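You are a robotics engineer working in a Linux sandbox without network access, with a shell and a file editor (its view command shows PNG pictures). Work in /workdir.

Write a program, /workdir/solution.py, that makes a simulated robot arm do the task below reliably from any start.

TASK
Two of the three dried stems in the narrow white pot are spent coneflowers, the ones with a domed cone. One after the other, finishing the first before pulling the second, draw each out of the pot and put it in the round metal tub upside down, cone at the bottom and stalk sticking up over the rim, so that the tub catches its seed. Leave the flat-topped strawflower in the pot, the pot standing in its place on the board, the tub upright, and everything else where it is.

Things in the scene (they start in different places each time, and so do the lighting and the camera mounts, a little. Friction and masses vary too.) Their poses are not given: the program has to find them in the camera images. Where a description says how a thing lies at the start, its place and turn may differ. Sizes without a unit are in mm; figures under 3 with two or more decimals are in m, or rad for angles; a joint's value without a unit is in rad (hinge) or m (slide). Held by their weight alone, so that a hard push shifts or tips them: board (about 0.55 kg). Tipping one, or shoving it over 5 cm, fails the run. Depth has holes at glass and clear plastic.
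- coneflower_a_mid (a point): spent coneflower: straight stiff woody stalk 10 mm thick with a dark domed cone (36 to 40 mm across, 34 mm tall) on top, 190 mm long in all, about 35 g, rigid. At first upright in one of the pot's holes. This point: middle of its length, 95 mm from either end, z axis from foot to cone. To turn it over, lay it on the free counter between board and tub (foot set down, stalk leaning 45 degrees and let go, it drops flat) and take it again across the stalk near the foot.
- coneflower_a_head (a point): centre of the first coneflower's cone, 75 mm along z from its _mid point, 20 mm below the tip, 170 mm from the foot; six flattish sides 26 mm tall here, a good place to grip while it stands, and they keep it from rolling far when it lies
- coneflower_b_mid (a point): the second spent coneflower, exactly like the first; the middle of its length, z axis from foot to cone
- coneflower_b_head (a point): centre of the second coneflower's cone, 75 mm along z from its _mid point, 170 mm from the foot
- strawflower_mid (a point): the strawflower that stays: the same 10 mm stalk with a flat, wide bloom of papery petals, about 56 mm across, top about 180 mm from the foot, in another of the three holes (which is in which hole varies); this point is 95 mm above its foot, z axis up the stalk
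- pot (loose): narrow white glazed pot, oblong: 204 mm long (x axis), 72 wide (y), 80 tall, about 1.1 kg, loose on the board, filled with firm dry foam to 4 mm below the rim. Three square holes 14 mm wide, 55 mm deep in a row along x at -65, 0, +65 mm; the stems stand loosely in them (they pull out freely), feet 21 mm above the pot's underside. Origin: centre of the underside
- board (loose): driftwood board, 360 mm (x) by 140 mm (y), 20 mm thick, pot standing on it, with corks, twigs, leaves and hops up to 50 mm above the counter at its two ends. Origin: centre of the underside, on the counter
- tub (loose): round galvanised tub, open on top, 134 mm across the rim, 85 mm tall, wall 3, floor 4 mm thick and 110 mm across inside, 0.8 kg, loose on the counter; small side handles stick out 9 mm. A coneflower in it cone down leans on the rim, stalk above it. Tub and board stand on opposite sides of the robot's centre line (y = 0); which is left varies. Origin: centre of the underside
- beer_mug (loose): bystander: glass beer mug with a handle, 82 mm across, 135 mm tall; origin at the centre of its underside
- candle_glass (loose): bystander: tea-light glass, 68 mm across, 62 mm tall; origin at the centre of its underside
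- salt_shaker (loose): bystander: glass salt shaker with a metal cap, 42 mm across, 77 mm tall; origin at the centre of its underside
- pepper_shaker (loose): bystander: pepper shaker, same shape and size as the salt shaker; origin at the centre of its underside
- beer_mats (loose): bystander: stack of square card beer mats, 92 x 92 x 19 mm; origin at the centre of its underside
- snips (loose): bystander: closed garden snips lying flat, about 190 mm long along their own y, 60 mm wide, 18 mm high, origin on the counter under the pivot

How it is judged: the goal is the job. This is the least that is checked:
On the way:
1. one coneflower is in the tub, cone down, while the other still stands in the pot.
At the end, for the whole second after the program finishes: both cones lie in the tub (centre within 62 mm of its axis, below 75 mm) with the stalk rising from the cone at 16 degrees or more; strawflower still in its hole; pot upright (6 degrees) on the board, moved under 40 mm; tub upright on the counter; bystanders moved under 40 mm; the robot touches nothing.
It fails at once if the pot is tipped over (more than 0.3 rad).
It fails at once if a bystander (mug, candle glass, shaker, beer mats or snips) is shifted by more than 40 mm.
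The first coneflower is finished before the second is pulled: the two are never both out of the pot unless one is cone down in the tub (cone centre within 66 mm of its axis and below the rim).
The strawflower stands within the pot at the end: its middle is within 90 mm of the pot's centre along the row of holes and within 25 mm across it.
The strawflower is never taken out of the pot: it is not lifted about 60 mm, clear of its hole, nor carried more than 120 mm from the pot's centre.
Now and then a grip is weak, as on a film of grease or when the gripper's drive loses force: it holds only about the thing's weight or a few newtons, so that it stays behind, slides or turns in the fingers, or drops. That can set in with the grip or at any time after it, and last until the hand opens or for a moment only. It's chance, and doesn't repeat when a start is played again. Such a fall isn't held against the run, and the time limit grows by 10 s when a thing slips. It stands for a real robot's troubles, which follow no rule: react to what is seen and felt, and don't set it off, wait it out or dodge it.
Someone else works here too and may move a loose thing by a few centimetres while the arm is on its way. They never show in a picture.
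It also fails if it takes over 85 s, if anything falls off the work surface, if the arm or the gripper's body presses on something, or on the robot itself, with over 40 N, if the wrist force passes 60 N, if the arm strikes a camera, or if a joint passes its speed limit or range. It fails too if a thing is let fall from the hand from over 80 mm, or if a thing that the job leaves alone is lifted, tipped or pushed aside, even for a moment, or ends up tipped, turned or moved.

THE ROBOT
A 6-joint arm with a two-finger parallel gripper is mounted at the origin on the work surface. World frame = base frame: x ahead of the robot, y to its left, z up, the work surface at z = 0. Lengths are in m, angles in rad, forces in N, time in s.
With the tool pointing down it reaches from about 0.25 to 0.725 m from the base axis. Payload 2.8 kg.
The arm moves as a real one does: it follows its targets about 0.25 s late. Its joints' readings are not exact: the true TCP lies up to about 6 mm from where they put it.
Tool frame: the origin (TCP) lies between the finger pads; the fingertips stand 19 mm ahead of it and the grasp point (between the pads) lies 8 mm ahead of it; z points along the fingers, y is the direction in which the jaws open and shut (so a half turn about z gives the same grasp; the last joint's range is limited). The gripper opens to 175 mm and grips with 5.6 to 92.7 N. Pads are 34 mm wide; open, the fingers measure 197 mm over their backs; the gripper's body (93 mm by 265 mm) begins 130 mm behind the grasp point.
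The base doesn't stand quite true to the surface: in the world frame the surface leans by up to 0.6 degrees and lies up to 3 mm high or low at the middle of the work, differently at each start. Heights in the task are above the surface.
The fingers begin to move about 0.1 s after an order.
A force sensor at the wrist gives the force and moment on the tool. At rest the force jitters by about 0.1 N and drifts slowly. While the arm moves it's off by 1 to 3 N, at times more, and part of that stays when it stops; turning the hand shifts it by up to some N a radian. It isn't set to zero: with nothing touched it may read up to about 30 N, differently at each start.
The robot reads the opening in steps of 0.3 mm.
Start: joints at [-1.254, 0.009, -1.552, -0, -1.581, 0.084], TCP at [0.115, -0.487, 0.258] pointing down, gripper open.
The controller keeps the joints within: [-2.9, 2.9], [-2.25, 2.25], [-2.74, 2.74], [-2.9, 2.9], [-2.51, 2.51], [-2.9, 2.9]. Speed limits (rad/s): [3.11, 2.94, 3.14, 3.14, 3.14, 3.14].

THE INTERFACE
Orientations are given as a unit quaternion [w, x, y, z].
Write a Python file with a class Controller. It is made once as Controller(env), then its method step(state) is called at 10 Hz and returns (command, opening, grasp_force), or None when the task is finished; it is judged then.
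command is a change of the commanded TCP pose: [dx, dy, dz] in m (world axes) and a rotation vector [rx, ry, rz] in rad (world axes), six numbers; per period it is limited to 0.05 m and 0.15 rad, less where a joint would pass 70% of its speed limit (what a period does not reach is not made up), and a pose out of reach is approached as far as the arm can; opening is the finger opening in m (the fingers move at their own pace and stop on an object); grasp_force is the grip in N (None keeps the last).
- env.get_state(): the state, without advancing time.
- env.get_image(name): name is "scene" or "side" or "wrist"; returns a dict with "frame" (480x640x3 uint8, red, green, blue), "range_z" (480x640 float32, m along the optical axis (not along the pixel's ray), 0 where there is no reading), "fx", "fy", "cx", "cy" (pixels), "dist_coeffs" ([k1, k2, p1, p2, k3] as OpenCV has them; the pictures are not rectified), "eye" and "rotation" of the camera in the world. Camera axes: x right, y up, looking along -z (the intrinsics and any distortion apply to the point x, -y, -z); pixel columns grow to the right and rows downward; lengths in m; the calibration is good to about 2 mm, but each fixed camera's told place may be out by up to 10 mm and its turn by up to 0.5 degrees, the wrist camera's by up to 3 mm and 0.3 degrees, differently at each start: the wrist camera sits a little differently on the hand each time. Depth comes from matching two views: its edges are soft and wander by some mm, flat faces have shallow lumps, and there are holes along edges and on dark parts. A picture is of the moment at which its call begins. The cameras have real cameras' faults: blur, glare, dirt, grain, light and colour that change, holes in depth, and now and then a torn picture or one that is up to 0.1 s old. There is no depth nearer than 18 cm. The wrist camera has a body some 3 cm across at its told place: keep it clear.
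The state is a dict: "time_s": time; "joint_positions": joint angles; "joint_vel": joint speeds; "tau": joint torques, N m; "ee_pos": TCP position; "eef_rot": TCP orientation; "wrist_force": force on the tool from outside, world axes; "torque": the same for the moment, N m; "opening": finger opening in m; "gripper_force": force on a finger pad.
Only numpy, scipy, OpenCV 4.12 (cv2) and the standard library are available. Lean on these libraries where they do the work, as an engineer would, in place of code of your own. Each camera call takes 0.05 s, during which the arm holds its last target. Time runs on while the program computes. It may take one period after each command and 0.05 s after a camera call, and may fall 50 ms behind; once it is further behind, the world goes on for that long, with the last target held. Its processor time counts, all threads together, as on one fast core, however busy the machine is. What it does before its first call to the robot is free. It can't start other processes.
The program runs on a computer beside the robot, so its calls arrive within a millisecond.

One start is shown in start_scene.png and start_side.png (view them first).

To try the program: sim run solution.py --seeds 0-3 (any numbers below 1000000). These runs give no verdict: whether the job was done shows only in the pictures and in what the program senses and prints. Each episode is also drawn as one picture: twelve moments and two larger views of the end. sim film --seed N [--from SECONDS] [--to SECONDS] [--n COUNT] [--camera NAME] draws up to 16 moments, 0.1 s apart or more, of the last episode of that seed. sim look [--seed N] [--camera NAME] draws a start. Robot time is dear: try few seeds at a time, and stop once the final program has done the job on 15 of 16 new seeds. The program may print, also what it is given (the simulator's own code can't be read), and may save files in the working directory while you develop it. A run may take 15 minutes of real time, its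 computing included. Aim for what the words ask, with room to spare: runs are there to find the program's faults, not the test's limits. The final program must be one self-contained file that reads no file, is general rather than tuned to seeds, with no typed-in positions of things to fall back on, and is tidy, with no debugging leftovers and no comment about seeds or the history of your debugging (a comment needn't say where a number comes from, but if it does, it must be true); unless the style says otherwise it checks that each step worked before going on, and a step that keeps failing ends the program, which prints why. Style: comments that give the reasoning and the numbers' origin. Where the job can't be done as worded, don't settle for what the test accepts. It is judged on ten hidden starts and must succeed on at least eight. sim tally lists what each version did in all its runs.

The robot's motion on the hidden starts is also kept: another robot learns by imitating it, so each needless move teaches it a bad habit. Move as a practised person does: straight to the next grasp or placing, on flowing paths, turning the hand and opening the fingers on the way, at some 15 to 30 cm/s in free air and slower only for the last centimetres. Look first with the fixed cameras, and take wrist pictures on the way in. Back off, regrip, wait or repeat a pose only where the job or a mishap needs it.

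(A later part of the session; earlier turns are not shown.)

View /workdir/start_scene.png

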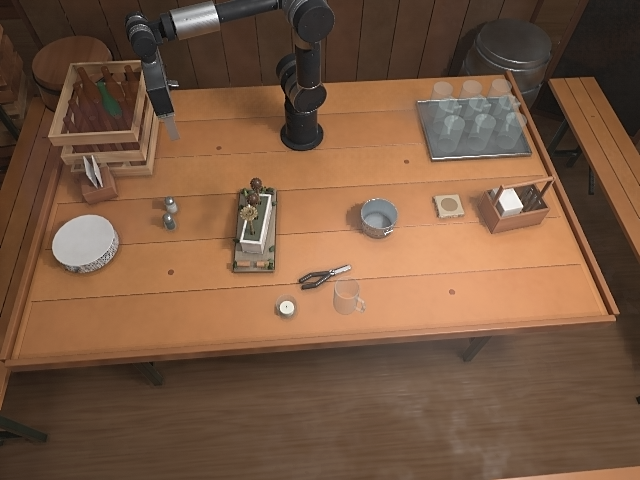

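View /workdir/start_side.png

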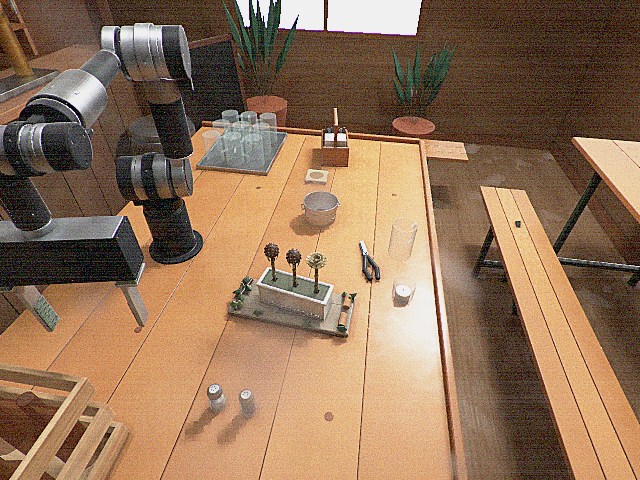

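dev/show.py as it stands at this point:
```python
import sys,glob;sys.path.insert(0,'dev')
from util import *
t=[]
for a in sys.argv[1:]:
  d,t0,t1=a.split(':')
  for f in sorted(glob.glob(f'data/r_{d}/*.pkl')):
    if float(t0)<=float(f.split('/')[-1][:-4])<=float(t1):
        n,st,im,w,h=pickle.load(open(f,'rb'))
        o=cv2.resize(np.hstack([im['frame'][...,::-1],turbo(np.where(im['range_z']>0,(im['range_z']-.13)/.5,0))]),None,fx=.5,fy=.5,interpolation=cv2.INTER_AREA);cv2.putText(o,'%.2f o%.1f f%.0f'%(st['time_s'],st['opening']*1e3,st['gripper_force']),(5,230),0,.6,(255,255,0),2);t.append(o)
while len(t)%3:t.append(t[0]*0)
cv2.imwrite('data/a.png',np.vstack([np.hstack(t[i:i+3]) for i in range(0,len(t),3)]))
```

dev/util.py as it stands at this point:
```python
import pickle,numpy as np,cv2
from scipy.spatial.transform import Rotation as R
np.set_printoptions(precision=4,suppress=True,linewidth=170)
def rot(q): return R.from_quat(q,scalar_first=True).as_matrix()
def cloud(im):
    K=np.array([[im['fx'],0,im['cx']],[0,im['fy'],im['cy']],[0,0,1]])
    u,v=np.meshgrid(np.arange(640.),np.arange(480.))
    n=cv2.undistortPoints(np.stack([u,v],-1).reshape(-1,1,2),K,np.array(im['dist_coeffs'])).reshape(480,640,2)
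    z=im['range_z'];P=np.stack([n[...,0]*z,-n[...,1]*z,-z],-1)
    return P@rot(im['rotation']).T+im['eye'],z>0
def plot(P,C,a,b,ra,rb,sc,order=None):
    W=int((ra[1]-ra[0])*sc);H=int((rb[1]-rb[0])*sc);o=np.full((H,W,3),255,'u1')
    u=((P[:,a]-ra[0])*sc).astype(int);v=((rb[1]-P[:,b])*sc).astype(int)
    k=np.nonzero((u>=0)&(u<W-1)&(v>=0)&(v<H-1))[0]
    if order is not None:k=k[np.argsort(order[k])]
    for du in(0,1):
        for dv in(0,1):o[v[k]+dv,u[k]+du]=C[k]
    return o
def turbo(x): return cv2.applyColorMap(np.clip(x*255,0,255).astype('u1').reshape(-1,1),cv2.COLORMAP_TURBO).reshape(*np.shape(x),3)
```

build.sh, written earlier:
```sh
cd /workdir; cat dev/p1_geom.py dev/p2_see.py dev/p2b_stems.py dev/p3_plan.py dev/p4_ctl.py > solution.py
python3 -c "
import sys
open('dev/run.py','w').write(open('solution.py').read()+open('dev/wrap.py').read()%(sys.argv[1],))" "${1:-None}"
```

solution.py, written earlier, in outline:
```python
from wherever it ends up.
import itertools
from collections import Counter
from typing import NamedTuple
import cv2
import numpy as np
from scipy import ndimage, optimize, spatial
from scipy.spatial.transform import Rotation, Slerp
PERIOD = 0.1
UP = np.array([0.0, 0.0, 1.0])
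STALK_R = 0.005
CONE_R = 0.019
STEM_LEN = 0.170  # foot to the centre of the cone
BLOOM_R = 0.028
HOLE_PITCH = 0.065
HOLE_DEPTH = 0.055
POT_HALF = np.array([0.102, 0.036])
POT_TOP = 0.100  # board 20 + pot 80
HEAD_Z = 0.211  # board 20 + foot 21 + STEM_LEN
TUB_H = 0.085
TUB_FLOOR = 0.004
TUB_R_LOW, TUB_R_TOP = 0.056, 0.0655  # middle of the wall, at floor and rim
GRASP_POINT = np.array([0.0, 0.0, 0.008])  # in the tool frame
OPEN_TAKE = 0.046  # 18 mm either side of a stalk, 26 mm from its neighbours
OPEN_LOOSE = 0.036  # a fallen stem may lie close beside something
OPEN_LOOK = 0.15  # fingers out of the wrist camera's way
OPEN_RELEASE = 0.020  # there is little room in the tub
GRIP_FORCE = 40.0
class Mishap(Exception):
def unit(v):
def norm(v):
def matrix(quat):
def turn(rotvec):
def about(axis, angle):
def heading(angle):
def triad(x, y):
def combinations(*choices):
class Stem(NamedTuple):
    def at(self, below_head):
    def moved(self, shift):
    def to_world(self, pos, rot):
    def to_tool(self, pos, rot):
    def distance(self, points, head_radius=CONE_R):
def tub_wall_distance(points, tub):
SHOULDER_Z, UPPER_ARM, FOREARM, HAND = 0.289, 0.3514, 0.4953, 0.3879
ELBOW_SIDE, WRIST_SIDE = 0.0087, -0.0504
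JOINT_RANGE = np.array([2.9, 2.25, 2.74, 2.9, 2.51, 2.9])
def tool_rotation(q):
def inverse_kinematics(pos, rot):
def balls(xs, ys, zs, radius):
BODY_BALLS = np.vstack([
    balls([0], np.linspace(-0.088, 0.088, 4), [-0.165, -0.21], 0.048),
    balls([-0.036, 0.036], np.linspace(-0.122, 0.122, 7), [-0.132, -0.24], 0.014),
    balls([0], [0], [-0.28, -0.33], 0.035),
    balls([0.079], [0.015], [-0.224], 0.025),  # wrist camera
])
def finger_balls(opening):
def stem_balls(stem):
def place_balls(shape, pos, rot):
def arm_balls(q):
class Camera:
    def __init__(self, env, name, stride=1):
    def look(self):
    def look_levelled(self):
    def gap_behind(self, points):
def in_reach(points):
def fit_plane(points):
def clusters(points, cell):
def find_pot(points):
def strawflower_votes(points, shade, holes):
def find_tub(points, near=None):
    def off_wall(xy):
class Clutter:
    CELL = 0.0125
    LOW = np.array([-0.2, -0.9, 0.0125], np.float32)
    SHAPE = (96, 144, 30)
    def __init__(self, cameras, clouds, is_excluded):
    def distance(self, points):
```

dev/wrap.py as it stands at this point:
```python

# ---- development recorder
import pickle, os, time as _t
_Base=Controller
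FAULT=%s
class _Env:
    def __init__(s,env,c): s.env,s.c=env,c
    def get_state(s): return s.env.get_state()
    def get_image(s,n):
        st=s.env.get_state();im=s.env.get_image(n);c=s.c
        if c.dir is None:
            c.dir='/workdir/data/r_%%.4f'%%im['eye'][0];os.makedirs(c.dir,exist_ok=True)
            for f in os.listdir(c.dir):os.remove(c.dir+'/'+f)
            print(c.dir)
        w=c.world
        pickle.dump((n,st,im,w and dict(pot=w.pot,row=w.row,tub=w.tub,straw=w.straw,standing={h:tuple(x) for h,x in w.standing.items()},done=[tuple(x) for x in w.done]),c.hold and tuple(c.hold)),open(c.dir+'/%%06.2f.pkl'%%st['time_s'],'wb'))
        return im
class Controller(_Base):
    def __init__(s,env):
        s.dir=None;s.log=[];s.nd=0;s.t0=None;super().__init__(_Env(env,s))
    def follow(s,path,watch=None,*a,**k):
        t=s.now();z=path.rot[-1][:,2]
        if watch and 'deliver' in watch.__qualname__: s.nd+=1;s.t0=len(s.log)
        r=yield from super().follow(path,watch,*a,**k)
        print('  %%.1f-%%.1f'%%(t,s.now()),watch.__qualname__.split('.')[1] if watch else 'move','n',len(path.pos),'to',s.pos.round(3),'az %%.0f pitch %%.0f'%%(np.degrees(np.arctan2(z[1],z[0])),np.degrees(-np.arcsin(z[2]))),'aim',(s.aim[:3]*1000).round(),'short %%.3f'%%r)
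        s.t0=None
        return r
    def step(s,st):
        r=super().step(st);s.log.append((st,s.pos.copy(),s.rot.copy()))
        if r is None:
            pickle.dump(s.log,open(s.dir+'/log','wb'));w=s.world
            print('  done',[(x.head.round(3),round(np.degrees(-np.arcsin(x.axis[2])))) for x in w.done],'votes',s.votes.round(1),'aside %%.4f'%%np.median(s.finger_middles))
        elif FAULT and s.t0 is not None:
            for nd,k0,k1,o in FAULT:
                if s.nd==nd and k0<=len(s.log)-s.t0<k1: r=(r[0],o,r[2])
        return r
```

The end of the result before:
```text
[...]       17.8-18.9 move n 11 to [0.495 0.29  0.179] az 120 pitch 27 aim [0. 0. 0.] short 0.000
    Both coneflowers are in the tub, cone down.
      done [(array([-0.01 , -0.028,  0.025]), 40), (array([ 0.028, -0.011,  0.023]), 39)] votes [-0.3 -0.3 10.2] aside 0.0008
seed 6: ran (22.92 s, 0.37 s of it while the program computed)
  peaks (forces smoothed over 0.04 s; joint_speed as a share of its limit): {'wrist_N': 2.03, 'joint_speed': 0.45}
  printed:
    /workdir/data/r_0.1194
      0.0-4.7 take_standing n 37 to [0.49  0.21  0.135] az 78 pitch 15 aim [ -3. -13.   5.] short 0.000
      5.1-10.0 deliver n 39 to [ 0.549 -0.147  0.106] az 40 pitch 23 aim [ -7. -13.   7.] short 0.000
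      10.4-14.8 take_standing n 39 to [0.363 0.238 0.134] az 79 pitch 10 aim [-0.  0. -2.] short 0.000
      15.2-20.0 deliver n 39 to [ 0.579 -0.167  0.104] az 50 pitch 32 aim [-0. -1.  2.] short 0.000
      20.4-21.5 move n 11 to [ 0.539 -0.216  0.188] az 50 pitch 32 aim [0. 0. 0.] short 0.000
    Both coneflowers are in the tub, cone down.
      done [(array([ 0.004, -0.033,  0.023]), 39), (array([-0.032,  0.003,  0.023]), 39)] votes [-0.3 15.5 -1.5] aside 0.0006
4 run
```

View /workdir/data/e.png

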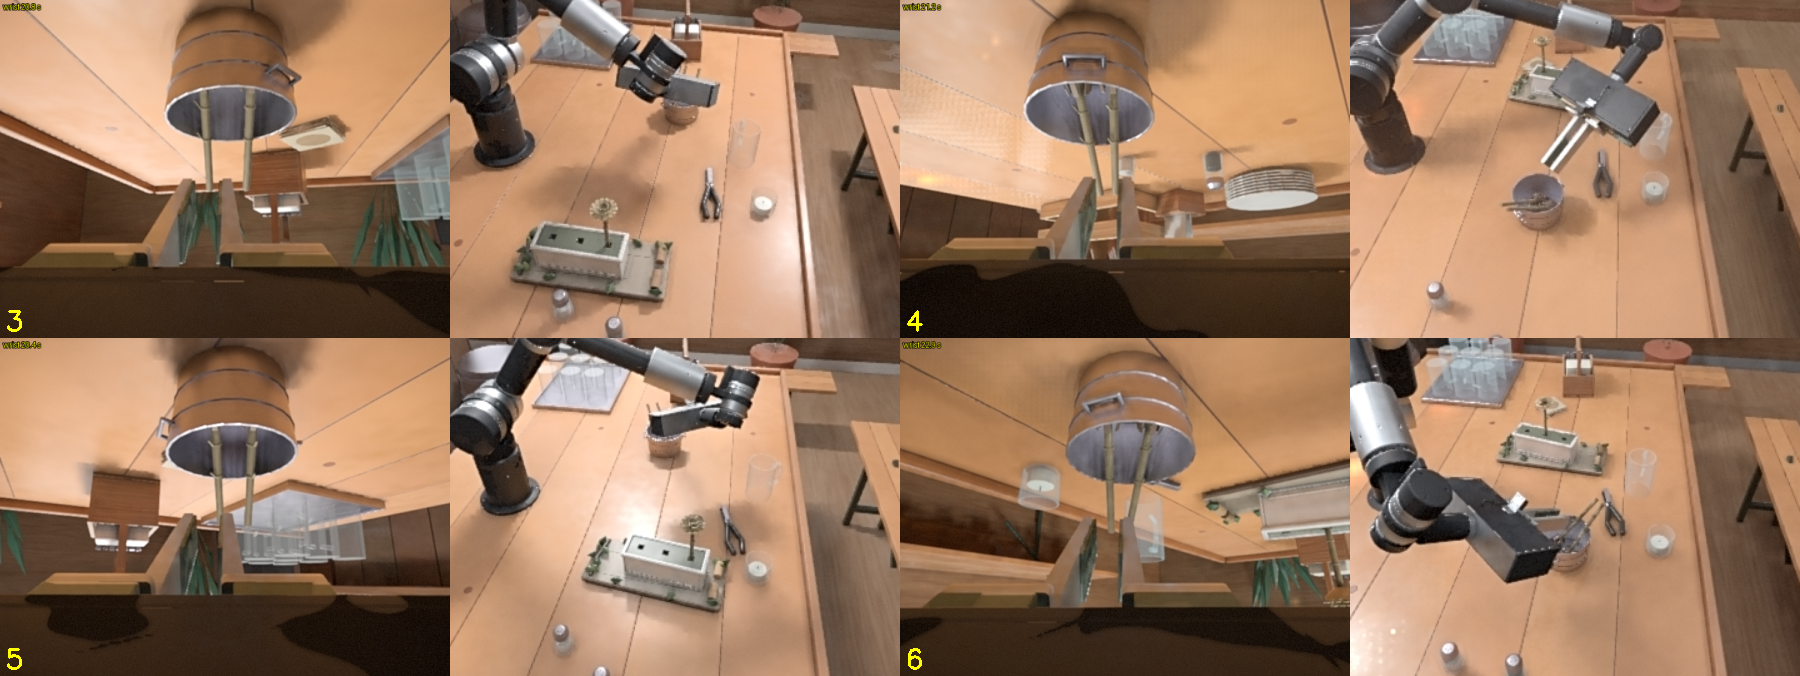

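```bash
cd /workdir; rm -rf data/r_*; python3 - <<'E'
s=open('dev/wrap.py').read()
s=s.replace("        if c.dir is None:\n","        if c.dir is None and n=='wrist': return im\n        if c.dir is None:\n")
s=s.replace("""            for nd,k0,k1,o in FAULT:
                if s.nd==nd and k0<=len(s.log)-s.t0<k1: r=(r[0],o,r[2])
""","""            if s.opening>0: s.t0=None
            else:
              for nd,k0,k1,o in FAULT:
                if s.nd==nd and k0<=len(s.log)-s.t0<k1: r=(r[0],o,r[2])
""").replace("        s.t0=None\n        return r","        return r")
s=s.replace("if watch and 'deliver' in watch.__qualname__: s.nd+=1;s.t0=len(s.log)","if watch and 'deliver' in watch.__qualname__ and s.t0 is None: s.nd+=1;s.t0=len(s.log)")
s=s.replace("    def step(s,st):","""    def account_for_stem(s,sight):
        r=super().account_for_stem(sight);print('  account %%.2f'%%s.now(),r,s.loose and (s.loose[0].head.round(3),s.loose[0].axis.round(2)));return r
    def regain(s):
        yield from super().regain()
        print('  regain',s.hold and (s.hold.head.round(3),s.hold.axis.round(2)),'hanging',s.hanging)
    def step(s,st):""")
open('dev/wrap.py','w').write(s)
E
f(){ bash dev/build.sh "$2"; echo "FAULT $2"; sim run dev/run.py --seeds $1 | grep -v -E "drawn|^1 run|printed"; }
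f 7 "[(1,17,20,0.025)]"; f 8 "[(1,0,99,0.0115),(2,13,16,0.025)]"; f 9 "[(1,12,99,0.0099)]"
```

```text
FAULT [(1,17,20,0.025)]
seed 7: ran (27.64 s, 0.24 s of it while the program computed)
  peaks (forces smoothed over 0.04 s; joint_speed as a share of its limit): {'wrist_N': 11.43, 'joint_speed': 0.41}
    /workdir/dev/run.py:1502: RuntimeWarning: invalid value encountered in arcsin
      print('  %.1f-%.1f'%(t,s.now()),watch.__qualname__.split('.')[1] if watch else 'move','n',len(path.pos),'to',s.pos.round(3),'az %.0f pitch %.0f'%(np.degrees(np.arctan2(z[1],z[0])),np.degrees(-np.arcsin(z[2]))),'aim',(s.aim[:3]*1000).round(),'short %.3f'%r)
    /workdir/data/r_0.6339
      0.0-3.9 take_standing n 31 to [ 0.535 -0.219  0.133] az 58 pitch 20 aim [ 3. -6.  2.] short 0.000
      regain None hanging False
    7.2 s: the stem slipped
      7.3-9.1 move n 18 to [0.42  0.033 0.26 ] az -29 pitch 90 aim [0. 0. 0.] short 0.000
      account 9.54 False None
      account 9.69 False None
      9.8-11.4 move n 16 to [0.622 0.044 0.26 ] az 118 pitch nan aim [0. 0. 0.] short 0.000
      account 11.64 False None
      account 11.79 True (array([ 0.771, -0.189,  0.031]), array([ 0.97, -0.25,  0.07]))
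    11.8 s: there is no clear way to the fallen stem
      11.9-13.4 move n 15 to [ 0.659 -0.108  0.26 ] az 176 pitch 90 aim [0. 0. 0.] short 0.000
      account 13.64 False None
      account 13.79 False None
      13.9-15.6 move n 17 to [0.64  0.111 0.26 ] az 58 pitch nan aim [0. 0. 0.] short 0.000
      account 15.84 True (array([ 0.522, -0.178,  0.086]), array([-0.98,  0.11, -0.14]))
      15.8-19.9 take_loose n 37 to [ 0.648 -0.182  0.11 ] az -69 pitch 40 aim [ 1.  1. -2.] short 0.000
      regain (array([ 0.093, -0.002,  0.021]), array([ 0.98, -0.04,  0.18])) hanging False
    21.5 s: the stem slipped
      regain (array([ 0.135, -0.004,  0.017]), array([ 0.99, -0.05,  0.09])) hanging False
    22.6 s: the stem slipped
      regain None hanging False
    26.3 s: the stem slipped
    Giving up after 4 tries: the stem slipped
      done [] votes [-0.9 -0.1 12.4] aside -0.0009
FAULT [(1,0,99,0.0115),(2,13,16,0.025)]
seed 8: ran (33.62 s, 0.33 s of it while the program computed)
  peaks (forces smoothed over 0.04 s; joint_speed as a share of its limit): {'wrist_N': 7.88, 'joint_speed': 0.37}; upsets: ['tub was moved 16 mm at 16.5 s']
    /workdir/data/r_0.6731
      0.0-4.5 take_standing n 37 to [0.396 0.258 0.129] az 92 pitch 10 aim [ 3. 10. -0.] short 0.000
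      5.9-6.2 move n 3 to [0.397 0.258 0.174] az 92 pitch 10 aim [0. 0. 0.] short 0.000
      6.5-7.3 move n 8 to [0.396 0.258 0.129] az 92 pitch 10 aim [0. 0. 0.] short 0.000
      regain (array([ 0.082,  0.   , -0.006]), array([ 0.99, -0.  , -0.17])) hanging False
    7.7 s: the stem slipped
      regain None hanging False
    10.2 s: the stem slipped
      10.3-11.4 move n 11 to [ 0.412 -0.029  0.26 ] az -177 pitch 90 aim [0. 0. 0.] short 0.000
      account 11.62 True (array([0.301, 0.156, 0.023]), array([-0.35,  0.93,  0.1 ]))
      11.6-14.0 take_loose n 19 to [0.325 0.09  0.029] az 111 pitch 84 aim [-1.  0.  1.] short 0.000
      14.4-17.9 deliver n 28 to [ 0.422 -0.221  0.094] az -90 pitch 45 aim [13. 27.  6.] short 0.000
    20.3 s: the stem that was let go is not seen in the tub
      20.5-22.8 move n 23 to [ 0.452 -0.275  0.26 ] az 152 pitch 90 aim [0. 0. 0.] short 0.000
      account 22.98 True None
      23.0-26.3 take_standing n 28 to [0.526 0.264 0.13 ] az 92 pitch 10 aim [-0.  0.  1.] short 0.000
      26.7-30.7 deliver n 33 to [ 0.457 -0.233  0.101] az -100 pitch 32 aim [0. 6. 0.] short 0.000
      31.1-32.2 move n 11 to [ 0.468 -0.171  0.185] az -100 pitch 32 aim [0. 0. 0.] short 0.000
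    Both coneflowers are in the tub, cone down.
      done [(array([-0.021,  0.025,  0.023]), 38), (array([0.026, 0.019, 0.023]), 40)] votes [-4.   8.9  0. ] aside -0.0009
FAULT [(1,12,99,0.0099)]
seed 9: ran (21.62 s, 0.17 s of it while the program computed)
  peaks (forces smoothed over 0.04 s; joint_speed as a share of its limit): {'wrist_N': 2.35, 'joint_speed': 0.42}; upsets: ['tub was moved 22 mm at 9.1 s']
    /workdir/data/r_0.6438
      0.0-4.2 take_standing n 31 to [ 0.483 -0.203  0.132] az -90 pitch 15 aim [12. -0.  2.] short 0.000
      regain (array([ 0.083, -0.   , -0.002]), array([ 0.99,  0.01, -0.13])) hanging False
    8.0 s: the stem slipped
      8.2-9.9 deliver n 15 to [0.441 0.3   0.103] az 110 pitch 30 aim [ -4. -18.   2.] short 0.000
      10.3-14.0 take_standing n 32 to [ 0.612 -0.205  0.132] az -80 pitch 14 aim [-0.  0. -1.] short 0.000
      14.4-18.7 deliver n 35 to [0.473 0.318 0.106] az 115 pitch 14 aim [ 1. -1.  0.] short 0.000
      19.1-20.2 move n 11 to [0.506 0.246 0.175] az 115 pitch 14 aim [0. 0. 0.] short 0.000
    Both coneflowers are in the tub, cone down.
      done [(array([0.032, 0.007, 0.023]), 63), (array([-0.001, -0.019,  0.026]), 40)] votes [-1.3 12.4  0. ] aside 0.0012
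```

```bash
cd /workdir; sim film --seed 7 --from 5.5 --to 9 --n 12 --camera side; python3 dev/show.py 0.6339:9:16 0.6339:19:23
```

View /workdir/data/a.png

```text
picture: /workdir/pics/part_0_7.png
```

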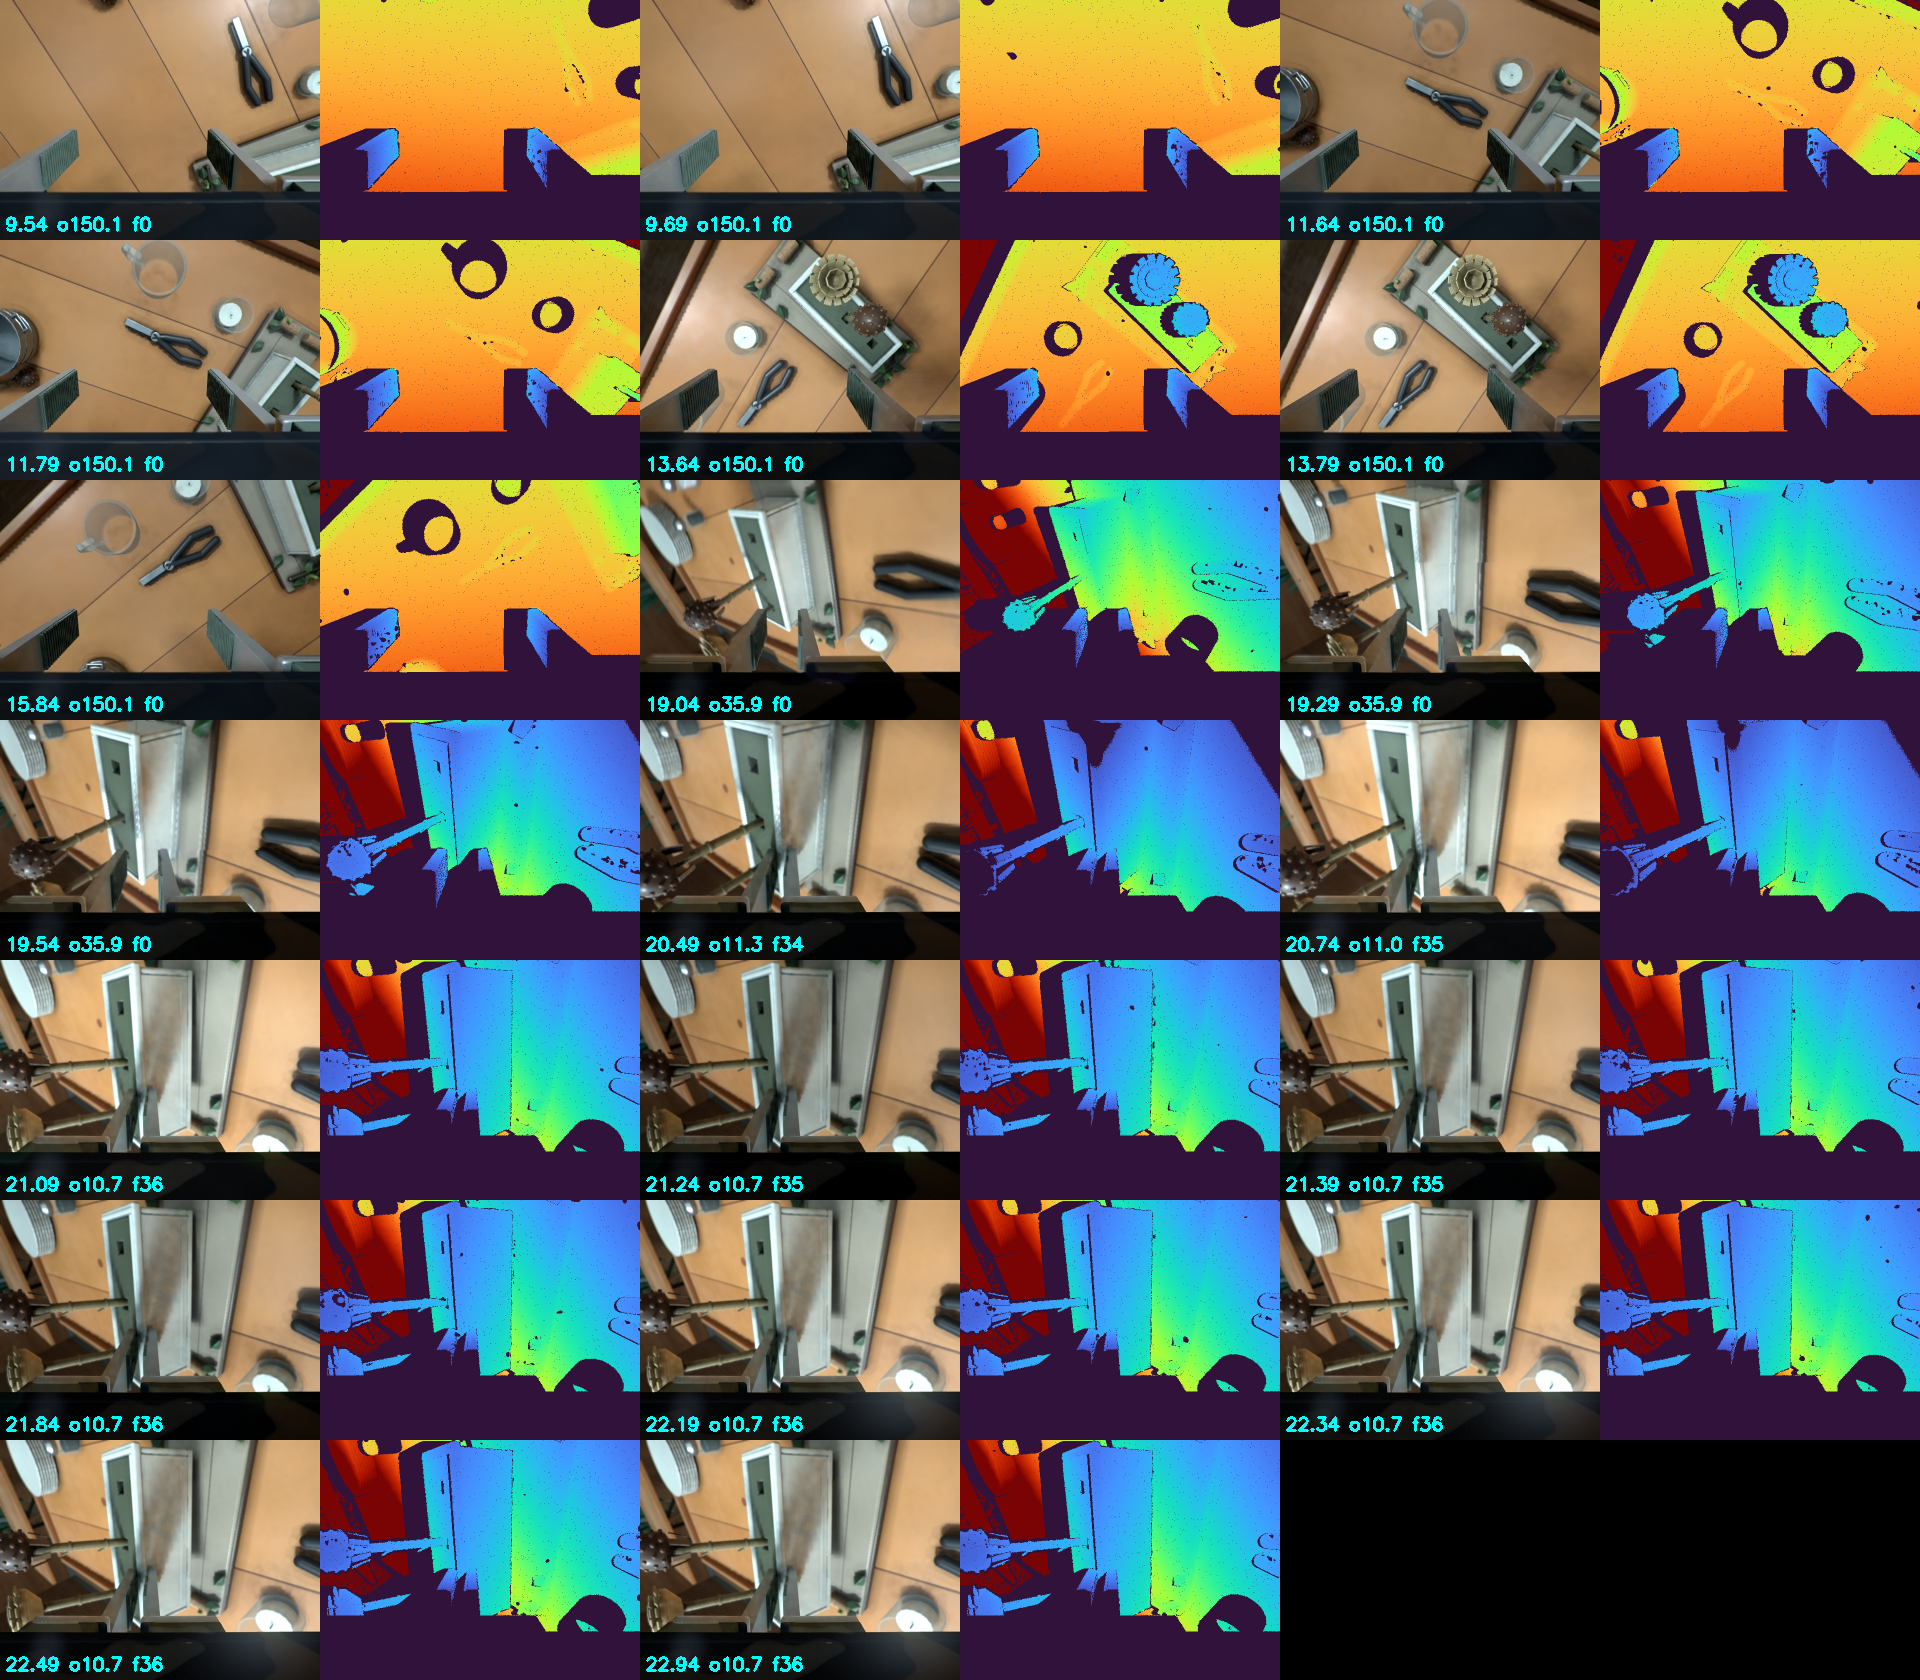

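```bash
cd /workdir; python3 dev/show.py 0.6731:11:15 0.6731:18:23.1
cat > dev/replay.py <<'E'
import sys,time,glob;sys.path.insert(0,'dev');sys.path.insert(0,'.')
from util import *
from solution import *
class Env:
    def get_image(s,n): return s.im
def frames(d,t0=0,t1=99):
    e=Env();c=Controller(e);c.opening=0;c.mount=None
    for f in sorted(glob.glob(f'data/r_{d}/*.pkl')):
        n,st,e.im,w,h=pickle.load(open(f,'rb'))
        if n!='wrist':continue
        if c.mount is None:
            r=matrix(st['eef_rot']);c.mount=(e.im['eye']-st['ee_pos'])@r,r.T@matrix(e.im['rotation'])
        if not t0<=st['time_s']<=t1:continue
        c.state=st;c.world=World(w['pot'],w['row'],{k:Stem(*v) for k,v in w['standing'].items()},w['straw'],w['tub']);c.world.done=[Stem(*x) for x in w['done']];c.hold=h and Stem(*h)
        yield st['time_s'],c,c.look(),e.im
E
cat > dev/t_loose.py <<'E'
import sys;sys.path.insert(0,'dev')
from replay import *
for d,a,b in(('0.6339',9,19.6),('0.6731',11,14),('0.6731',22,23.1)):
  for t,c,s,im in frames(d,a,b):
    pts=s.points[in_reach(s.points)&(s.points[:,2]<.25)];cam=c.wrist
    print(d,round(t,2),[x.head.round(3) for x in find_loose(cam,pts)])
    for h in cone_candidates(cam,pts[pts[:,2]>.015],10):
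        dd=s.points-h;off=norm(dd)-CONE_R;on=abs(off)<.003;z=-(h-cam.eye)@cam.rot[:,2]
        v=unit(h-cam.eye);lat=norm(np.cross(dd,v));disc=(lat<.8*CONE_R)
        print('    ',h.round(3),'cover %.2f disc_on %.2f rms %.4f shade %d/%d'%(on.sum()/(np.pi*(CONE_R*217/z)**2),(on&disc).sum()/(np.pi*(.8*CONE_R*217/z)**2),np.median(abs(off[disc])),np.median(s.shade[on]),np.median(s.shade)))
for t,c,s,im in frames('0.6731',18,21): print(t,find_tub(s.points,c.world.tub),find_in_tub(s.points,s.eye,c.world.tub))
E
python3 dev/t_loose.py
```

View /workdir/data/a.png

```text
0.6339 9.54 []
     [ 0.639 -0.203  0.089] cover 0.82 disc_on 0.57 rms 0.0033 shade 166/137
0.6339 9.69 []
     [ 0.629 -0.2    0.09 ] cover 0.79 disc_on 0.52 rms 0.0034 shade 171/138
0.6339 11.64 []
     [ 0.749 -0.085  0.027] cover 0.68 disc_on 0.59 rms 0.0029 shade 216/117
     [ 0.626 -0.202  0.092] cover 0.86 disc_on 0.52 rms 0.0033 shade 133/117
     [0.471 0.278 0.029] cover 0.53 disc_on 0.47 rms 0.0005 shade 15/117
     [ 0.768 -0.185  0.031] cover 0.98 disc_on 0.69 rms 0.0023 shade 79/117
     [0.652 0.034 0.01 ] cover 0.92 disc_on 0.81 rms 0.0019 shade 63/117
0.6339 11.79 [array([ 0.771, -0.188,  0.031])]
     [0.586 0.304 0.082] cover 0.42 disc_on 0.22 rms 0.0053 shade 81/135
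     [ 0.767 -0.186  0.031] cover 0.97 disc_on 0.67 rms 0.0026 shade 92/135
     [ 0.626 -0.202  0.091] cover 0.86 disc_on 0.50 rms 0.0033 shade 153/135
0.6339 13.64 []
     [ 0.605 -0.221  0.218] cover 1.14 disc_on 1.15 rms 0.0004 shade 65/140
     [ 0.773 -0.192  0.032] cover 0.88 disc_on 0.80 rms 0.0017 shade 98/140
     [ 0.761 -0.268  0.031] cover 1.01 disc_on 0.79 rms 0.0016 shade 126/140
     [ 0.736 -0.29   0.011] cover 0.59 disc_on 0.72 rms 0.0015 shade 106/140
     [ 0.768 -0.216  0.031] cover 0.86 disc_on 0.61 rms 0.0019 shade 130/140
     [ 0.547 -0.15   0.011] cover 0.77 disc_on 0.82 rms 0.0018 shade 126/140
     [ 0.577 -0.156  0.012] cover 0.74 disc_on 0.78 rms 0.0018 shade 140/140
     [ 0.631 -0.208  0.088] cover 0.61 disc_on 0.77 rms 0.0020 shade 111/140
     [ 0.61  -0.19   0.089] cover 0.49 disc_on 0.64 rms 0.0017 shade 113/140
     [ 0.64  -0.167  0.014] cover 0.75 disc_on 0.73 rms 0.0019 shade 162/140
0.6339 13.79 []
     [ 0.605 -0.221  0.218] cover 1.17 disc_on 1.15 rms 0.0003 shade 65/140
     [ 0.761 -0.271  0.031] cover 0.94 disc_on 0.78 rms 0.0018 shade 122/140
     [ 0.772 -0.191  0.032] cover 0.84 disc_on 0.76 rms 0.0018 shade 106/140
     [ 0.769 -0.215  0.031] cover 0.90 disc_on 0.69 rms 0.0016 shade 128/140
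     [ 0.519 -0.216  0.089] cover 0.65 disc_on 0.59 rms 0.0029 shade 95/140
     [ 0.737 -0.29   0.011] cover 0.60 disc_on 0.75 rms 0.0014 shade 96/140
     [ 0.587 -0.158  0.012] cover 0.77 disc_on 0.80 rms 0.0019 shade 147/140
     [ 0.547 -0.151  0.011] cover 0.74 disc_on 0.79 rms 0.0018 shade 125/140
     [ 0.443 -0.19   0.025] cover 0.69 disc_on 0.79 rms 0.0015 shade 35/140
     [ 0.667 -0.171  0.014] cover 0.72 disc_on 0.66 rms 0.0022 shade 167/140
0.6339 15.84 [array([ 0.522, -0.177,  0.086]), array([ 0.623, -0.199,  0.086])]
     [ 0.744 -0.079  0.023] cover 0.71 disc_on 0.81 rms 0.0018 shade 220/127
     [ 0.53  -0.175  0.087] cover 0.66 disc_on 0.61 rms 0.0032 shade 143/127
     [ 0.619 -0.196  0.088] cover 0.97 disc_on 0.65 rms 0.0030 shade 137/127
     [ 0.459 -0.144  0.022] cover 0.93 disc_on 0.71 rms 0.0026 shade 65/127
0.6339 18.29 [array([0.655, 0.025, 0.008]), array([ 0.712, -0.175,  0.023])]
     [0.652 0.023 0.009] cover 0.81 disc_on 0.73 rms 0.0019 shade 60/143
     [ 0.403 -0.48   0.059] cover 0.78 disc_on 1.01 rms 0.0005 shade 111/143
     [ 0.526 -0.18   0.09 ] cover 0.78 disc_on 0.57 rms 0.0028 shade 197/143
     [ 0.77  -0.186  0.031] cover 0.73 disc_on 0.45 rms 0.0032 shade 111/143
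     [ 0.557 -0.184  0.089] cover 0.78 disc_on 0.53 rms 0.0030 shade 199/143
     [ 0.71  -0.175  0.024] cover 0.75 disc_on 0.63 rms 0.0022 shade 142/143
0.6339 18.54 [array([0.661, 0.063, 0.004]), array([ 0.522, -0.18 ,  0.089])]
     [ 0.488 -0.547  0.061] cover 0.78 disc_on 1.01 rms 0.0005 shade 111/157
     [ 0.404 -0.48   0.059] cover 0.80 disc_on 1.03 rms 0.0007 shade 112/157
     [0.659 0.061 0.005] cover 0.85 disc_on 0.94 rms 0.0017 shade 167/157
     [ 0.526 -0.179  0.09 ] cover 0.80 disc_on 0.55 rms 0.0029 shade 204/157
     [ 0.449 -0.728  0.04 ] cover 0.69 disc_on 0.49 rms 0.0034 shade 101/157
     [ 0.772 -0.188  0.031] cover 0.77 disc_on 0.53 rms 0.0029 shade 99/157
     [ 0.45  -0.241  0.022] cover 0.52 disc_on 0.36 rms 0.0058 shade 65/157
     [ 0.463 -0.724  0.045] cover 0.75 disc_on 0.69 rms 0.0027 shade 112/157
0.6339 18.79 [array([ 0.603, -0.219,  0.216]), array([ 0.526, -0.18 ,  0.086]), array([ 0.777, -0.19 ,  0.032])]
     [ 0.488 -0.547  0.059] cover 0.76 disc_on 0.97 rms 0.0009 shade 115/161
     [ 0.405 -0.48   0.059] cover 0.84 disc_on 1.09 rms 0.0005 shade 112/161
     [ 0.603 -0.219  0.215] cover 0.66 disc_on 0.68 rms 0.0006 shade 38/161
     [ 0.465 -0.722  0.044] cover 0.67 disc_on 0.54 rms 0.0032 shade 105/161
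     [ 0.531 -0.178  0.088] cover 0.80 disc_on 0.51 rms 0.0033 shade 194/161
     [0.654 0.037 0.009] cover 1.08 disc_on 1.01 rms 0.0017 shade 82/161
     [ 0.469 -0.193  0.03 ] cover 0.46 disc_on 0.30 rms 0.0042 shade 89/161
     [ 0.773 -0.188  0.032] cover 0.74 disc_on 0.48 rms 0.0031 shade 106/161
     [ 0.584 -0.19   0.088] cover 0.71 disc_on 0.48 rms 0.0032 shade 210/161
     [ 0.614 -0.196  0.089] cover 0.72 disc_on 0.47 rms 0.0035 shade 221/161
0.6339 19.04 [array([ 0.604, -0.219,  0.216]), array([ 0.522, -0.18 ,  0.09 ]), array([0.648, 0.006, 0.01 ]), array([ 0.608, -0.232,  0.113])]
     [ 0.604 -0.219  0.215] cover 1.16 disc_on 1.12 rms 0.0005 shade 48/151
     [ 0.488 -0.547  0.06 ] cover 0.79 disc_on 1.04 rms 0.0005 shade 102/151
     [ 0.525 -0.179  0.09 ] cover 0.82 disc_on 0.55 rms 0.0029 shade 161/151
     [0.649 0.006 0.012] cover 0.91 disc_on 0.71 rms 0.0023 shade 41/151
     [ 0.459 -0.726  0.042] cover 0.82 disc_on 0.63 rms 0.0029 shade 91/151
     [ 0.607 -0.232  0.114] cover 0.48 disc_on 0.41 rms 0.0024 shade 106/151
0.6339 19.29 [array([ 0.604, -0.219,  0.216]), array([ 0.522, -0.18 ,  0.09 ])]
     [ 0.604 -0.219  0.215] cover 1.16 disc_on 1.16 rms 0.0006 shade 51/158
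     [ 0.489 -0.547  0.06 ] cover 0.87 disc_on 1.05 rms 0.0005 shade 97/158
     [ 0.644 -0.024  0.022] cover 0.78 disc_on 0.60 rms 0.0026 shade 51/158
     [ 0.525 -0.179  0.091] cover 0.85 disc_on 0.59 rms 0.0025 shade 153/158
0.6339 19.54 [array([ 0.603, -0.22 ,  0.216]), array([ 0.522, -0.18 ,  0.09 ])]
     [ 0.603 -0.219  0.215] cover 1.15 disc_on 1.17 rms 0.0006 shade 50/157
     [ 0.489 -0.547  0.06 ] cover 0.86 disc_on 1.08 rms 0.0005 shade 105/157
     [ 0.524 -0.179  0.091] cover 0.83 disc_on 0.60 rms 0.0025 shade 146/157
     [ 0.643 -0.037  0.022] cover 0.75 disc_on 0.60 rms 0.0024 shade 46/157
     [ 0.466 -0.721  0.044] cover 0.63 disc_on 0.52 rms 0.0035 shade 111/157
0.6731 11.62 [array([0.3  , 0.156, 0.023])]
     [0.3   0.156 0.023] cover 1.20 disc_on 1.14 rms 0.0006 shade 64/147
     [ 0.449 -0.176  0.073] cover 0.24 disc_on 0.14 rms 0.0534 shade 96/147
     [ 0.395 -0.186  0.077] cover 0.20 disc_on 0.11 rms 0.0594 shade 126/147
0.6731 12.38 [array([0.3  , 0.156, 0.023])]
     [0.3   0.156 0.023] cover 1.11 disc_on 1.12 rms 0.0004 shade 84/157
     [0.631 0.245 0.029] cover 0.94 disc_on 0.77 rms 0.0020 shade 63/157
     [0.431 0.212 0.009] cover 0.99 disc_on 1.06 rms 0.0013 shade 163/157
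     [0.353 0.2   0.007] cover 0.88 disc_on 1.02 rms 0.0014 shade 161/157
     [0.46  0.216 0.009] cover 0.97 disc_on 0.94 rms 0.0016 shade 149/157
     [0.495 0.222 0.01 ] cover 0.96 disc_on 0.94 rms 0.0017 shade 117/157
     [0.388 0.208 0.018] cover 0.83 disc_on 0.66 rms 0.0018 shade 92/157
0.6731 12.62 [array([0.3  , 0.156, 0.024]), array([0.557, 0.248, 0.087])]
     [0.3   0.156 0.024] cover 1.09 disc_on 1.09 rms 0.0006 shade 44/108
     [0.554 0.247 0.088] cover 0.72 disc_on 0.60 rms 0.0030 shade 79/108
     [0.317 0.206 0.023] cover 1.02 disc_on 0.65 rms 0.0023 shade 75/108
     [ 0.646 -0.062  0.008] cover 0.81 disc_on 0.72 rms 0.0021 shade 63/108
0.6731 12.88 [array([0.299, 0.156, 0.024]), array([0.385, 0.238, 0.085])]
     [0.299 0.156 0.024] cover 1.09 disc_on 1.09 rms 0.0006 shade 55/136
     [0.388 0.237 0.086] cover 0.68 disc_on 0.70 rms 0.0022 shade 132/136
     [0.316 0.207 0.024] cover 0.99 disc_on 0.63 rms 0.0023 shade 100/136
     [0.338 0.244 0.01 ] cover 0.63 disc_on 0.66 rms 0.0028 shade 131/136
0.6731 13.12 [array([0.299, 0.156, 0.024])]
     [0.299 0.156 0.024] cover 1.06 disc_on 1.09 rms 0.0006 shade 61/138
     [0.302 0.25  0.024] cover 0.68 disc_on 0.54 rms 0.0031 shade 68/138
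     [0.315 0.207 0.025] cover 0.96 disc_on 0.60 rms 0.0026 shade 107/138
     [0.337 0.262 0.01 ] cover 0.62 disc_on 0.76 rms 0.0023 shade 121/138
0.6731 13.38 []
     [0.299 0.156 0.024] cover 1.06 disc_on 1.09 rms 0.0006 shade 59/133
     [0.314 0.207 0.025] cover 0.98 disc_on 0.69 rms 0.0020 shade 82/133
     [0.338 0.259 0.009] cover 0.66 disc_on 0.79 rms 0.0022 shade 118/133
0.6731 13.62 []
     [0.299 0.156 0.024] cover 1.04 disc_on 1.09 rms 0.0006 shade 66/173
     [0.382 0.239 0.087] cover 0.74 disc_on 0.63 rms 0.0028 shade 173/173
     [0.314 0.207 0.024] cover 0.96 disc_on 0.67 rms 0.0021 shade 101/173
     [0.337 0.253 0.01 ] cover 0.71 disc_on 0.76 rms 0.0023 shade 161/173
     [0.307 0.243 0.021] cover 0.61 disc_on 0.50 rms 0.0035 shade 90/173
0.6731 22.98 [array([ 0.421, -0.189,  0.032])]
     [ 0.421 -0.19   0.032] cover 0.87 disc_on 0.90 rms 0.0008 shade 50/148
     [ 0.767 -0.155  0.021] cover 0.68 disc_on 0.67 rms 0.0019 shade 215/148
     [ 0.668 -0.03   0.005] cover 0.94 disc_on 0.82 rms 0.0021 shade 32/148
     [ 0.423 -0.265  0.075] cover 0.41 disc_on 0.35 rms 0.0034 shade 110/148
19.075 [ 0.4396 -0.2054  0.005 ] []
19.325 [ 0.4389 -0.2062  0.0045] []
19.575 None []
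19.825 None []
20.075 None []
20.325 None []
```

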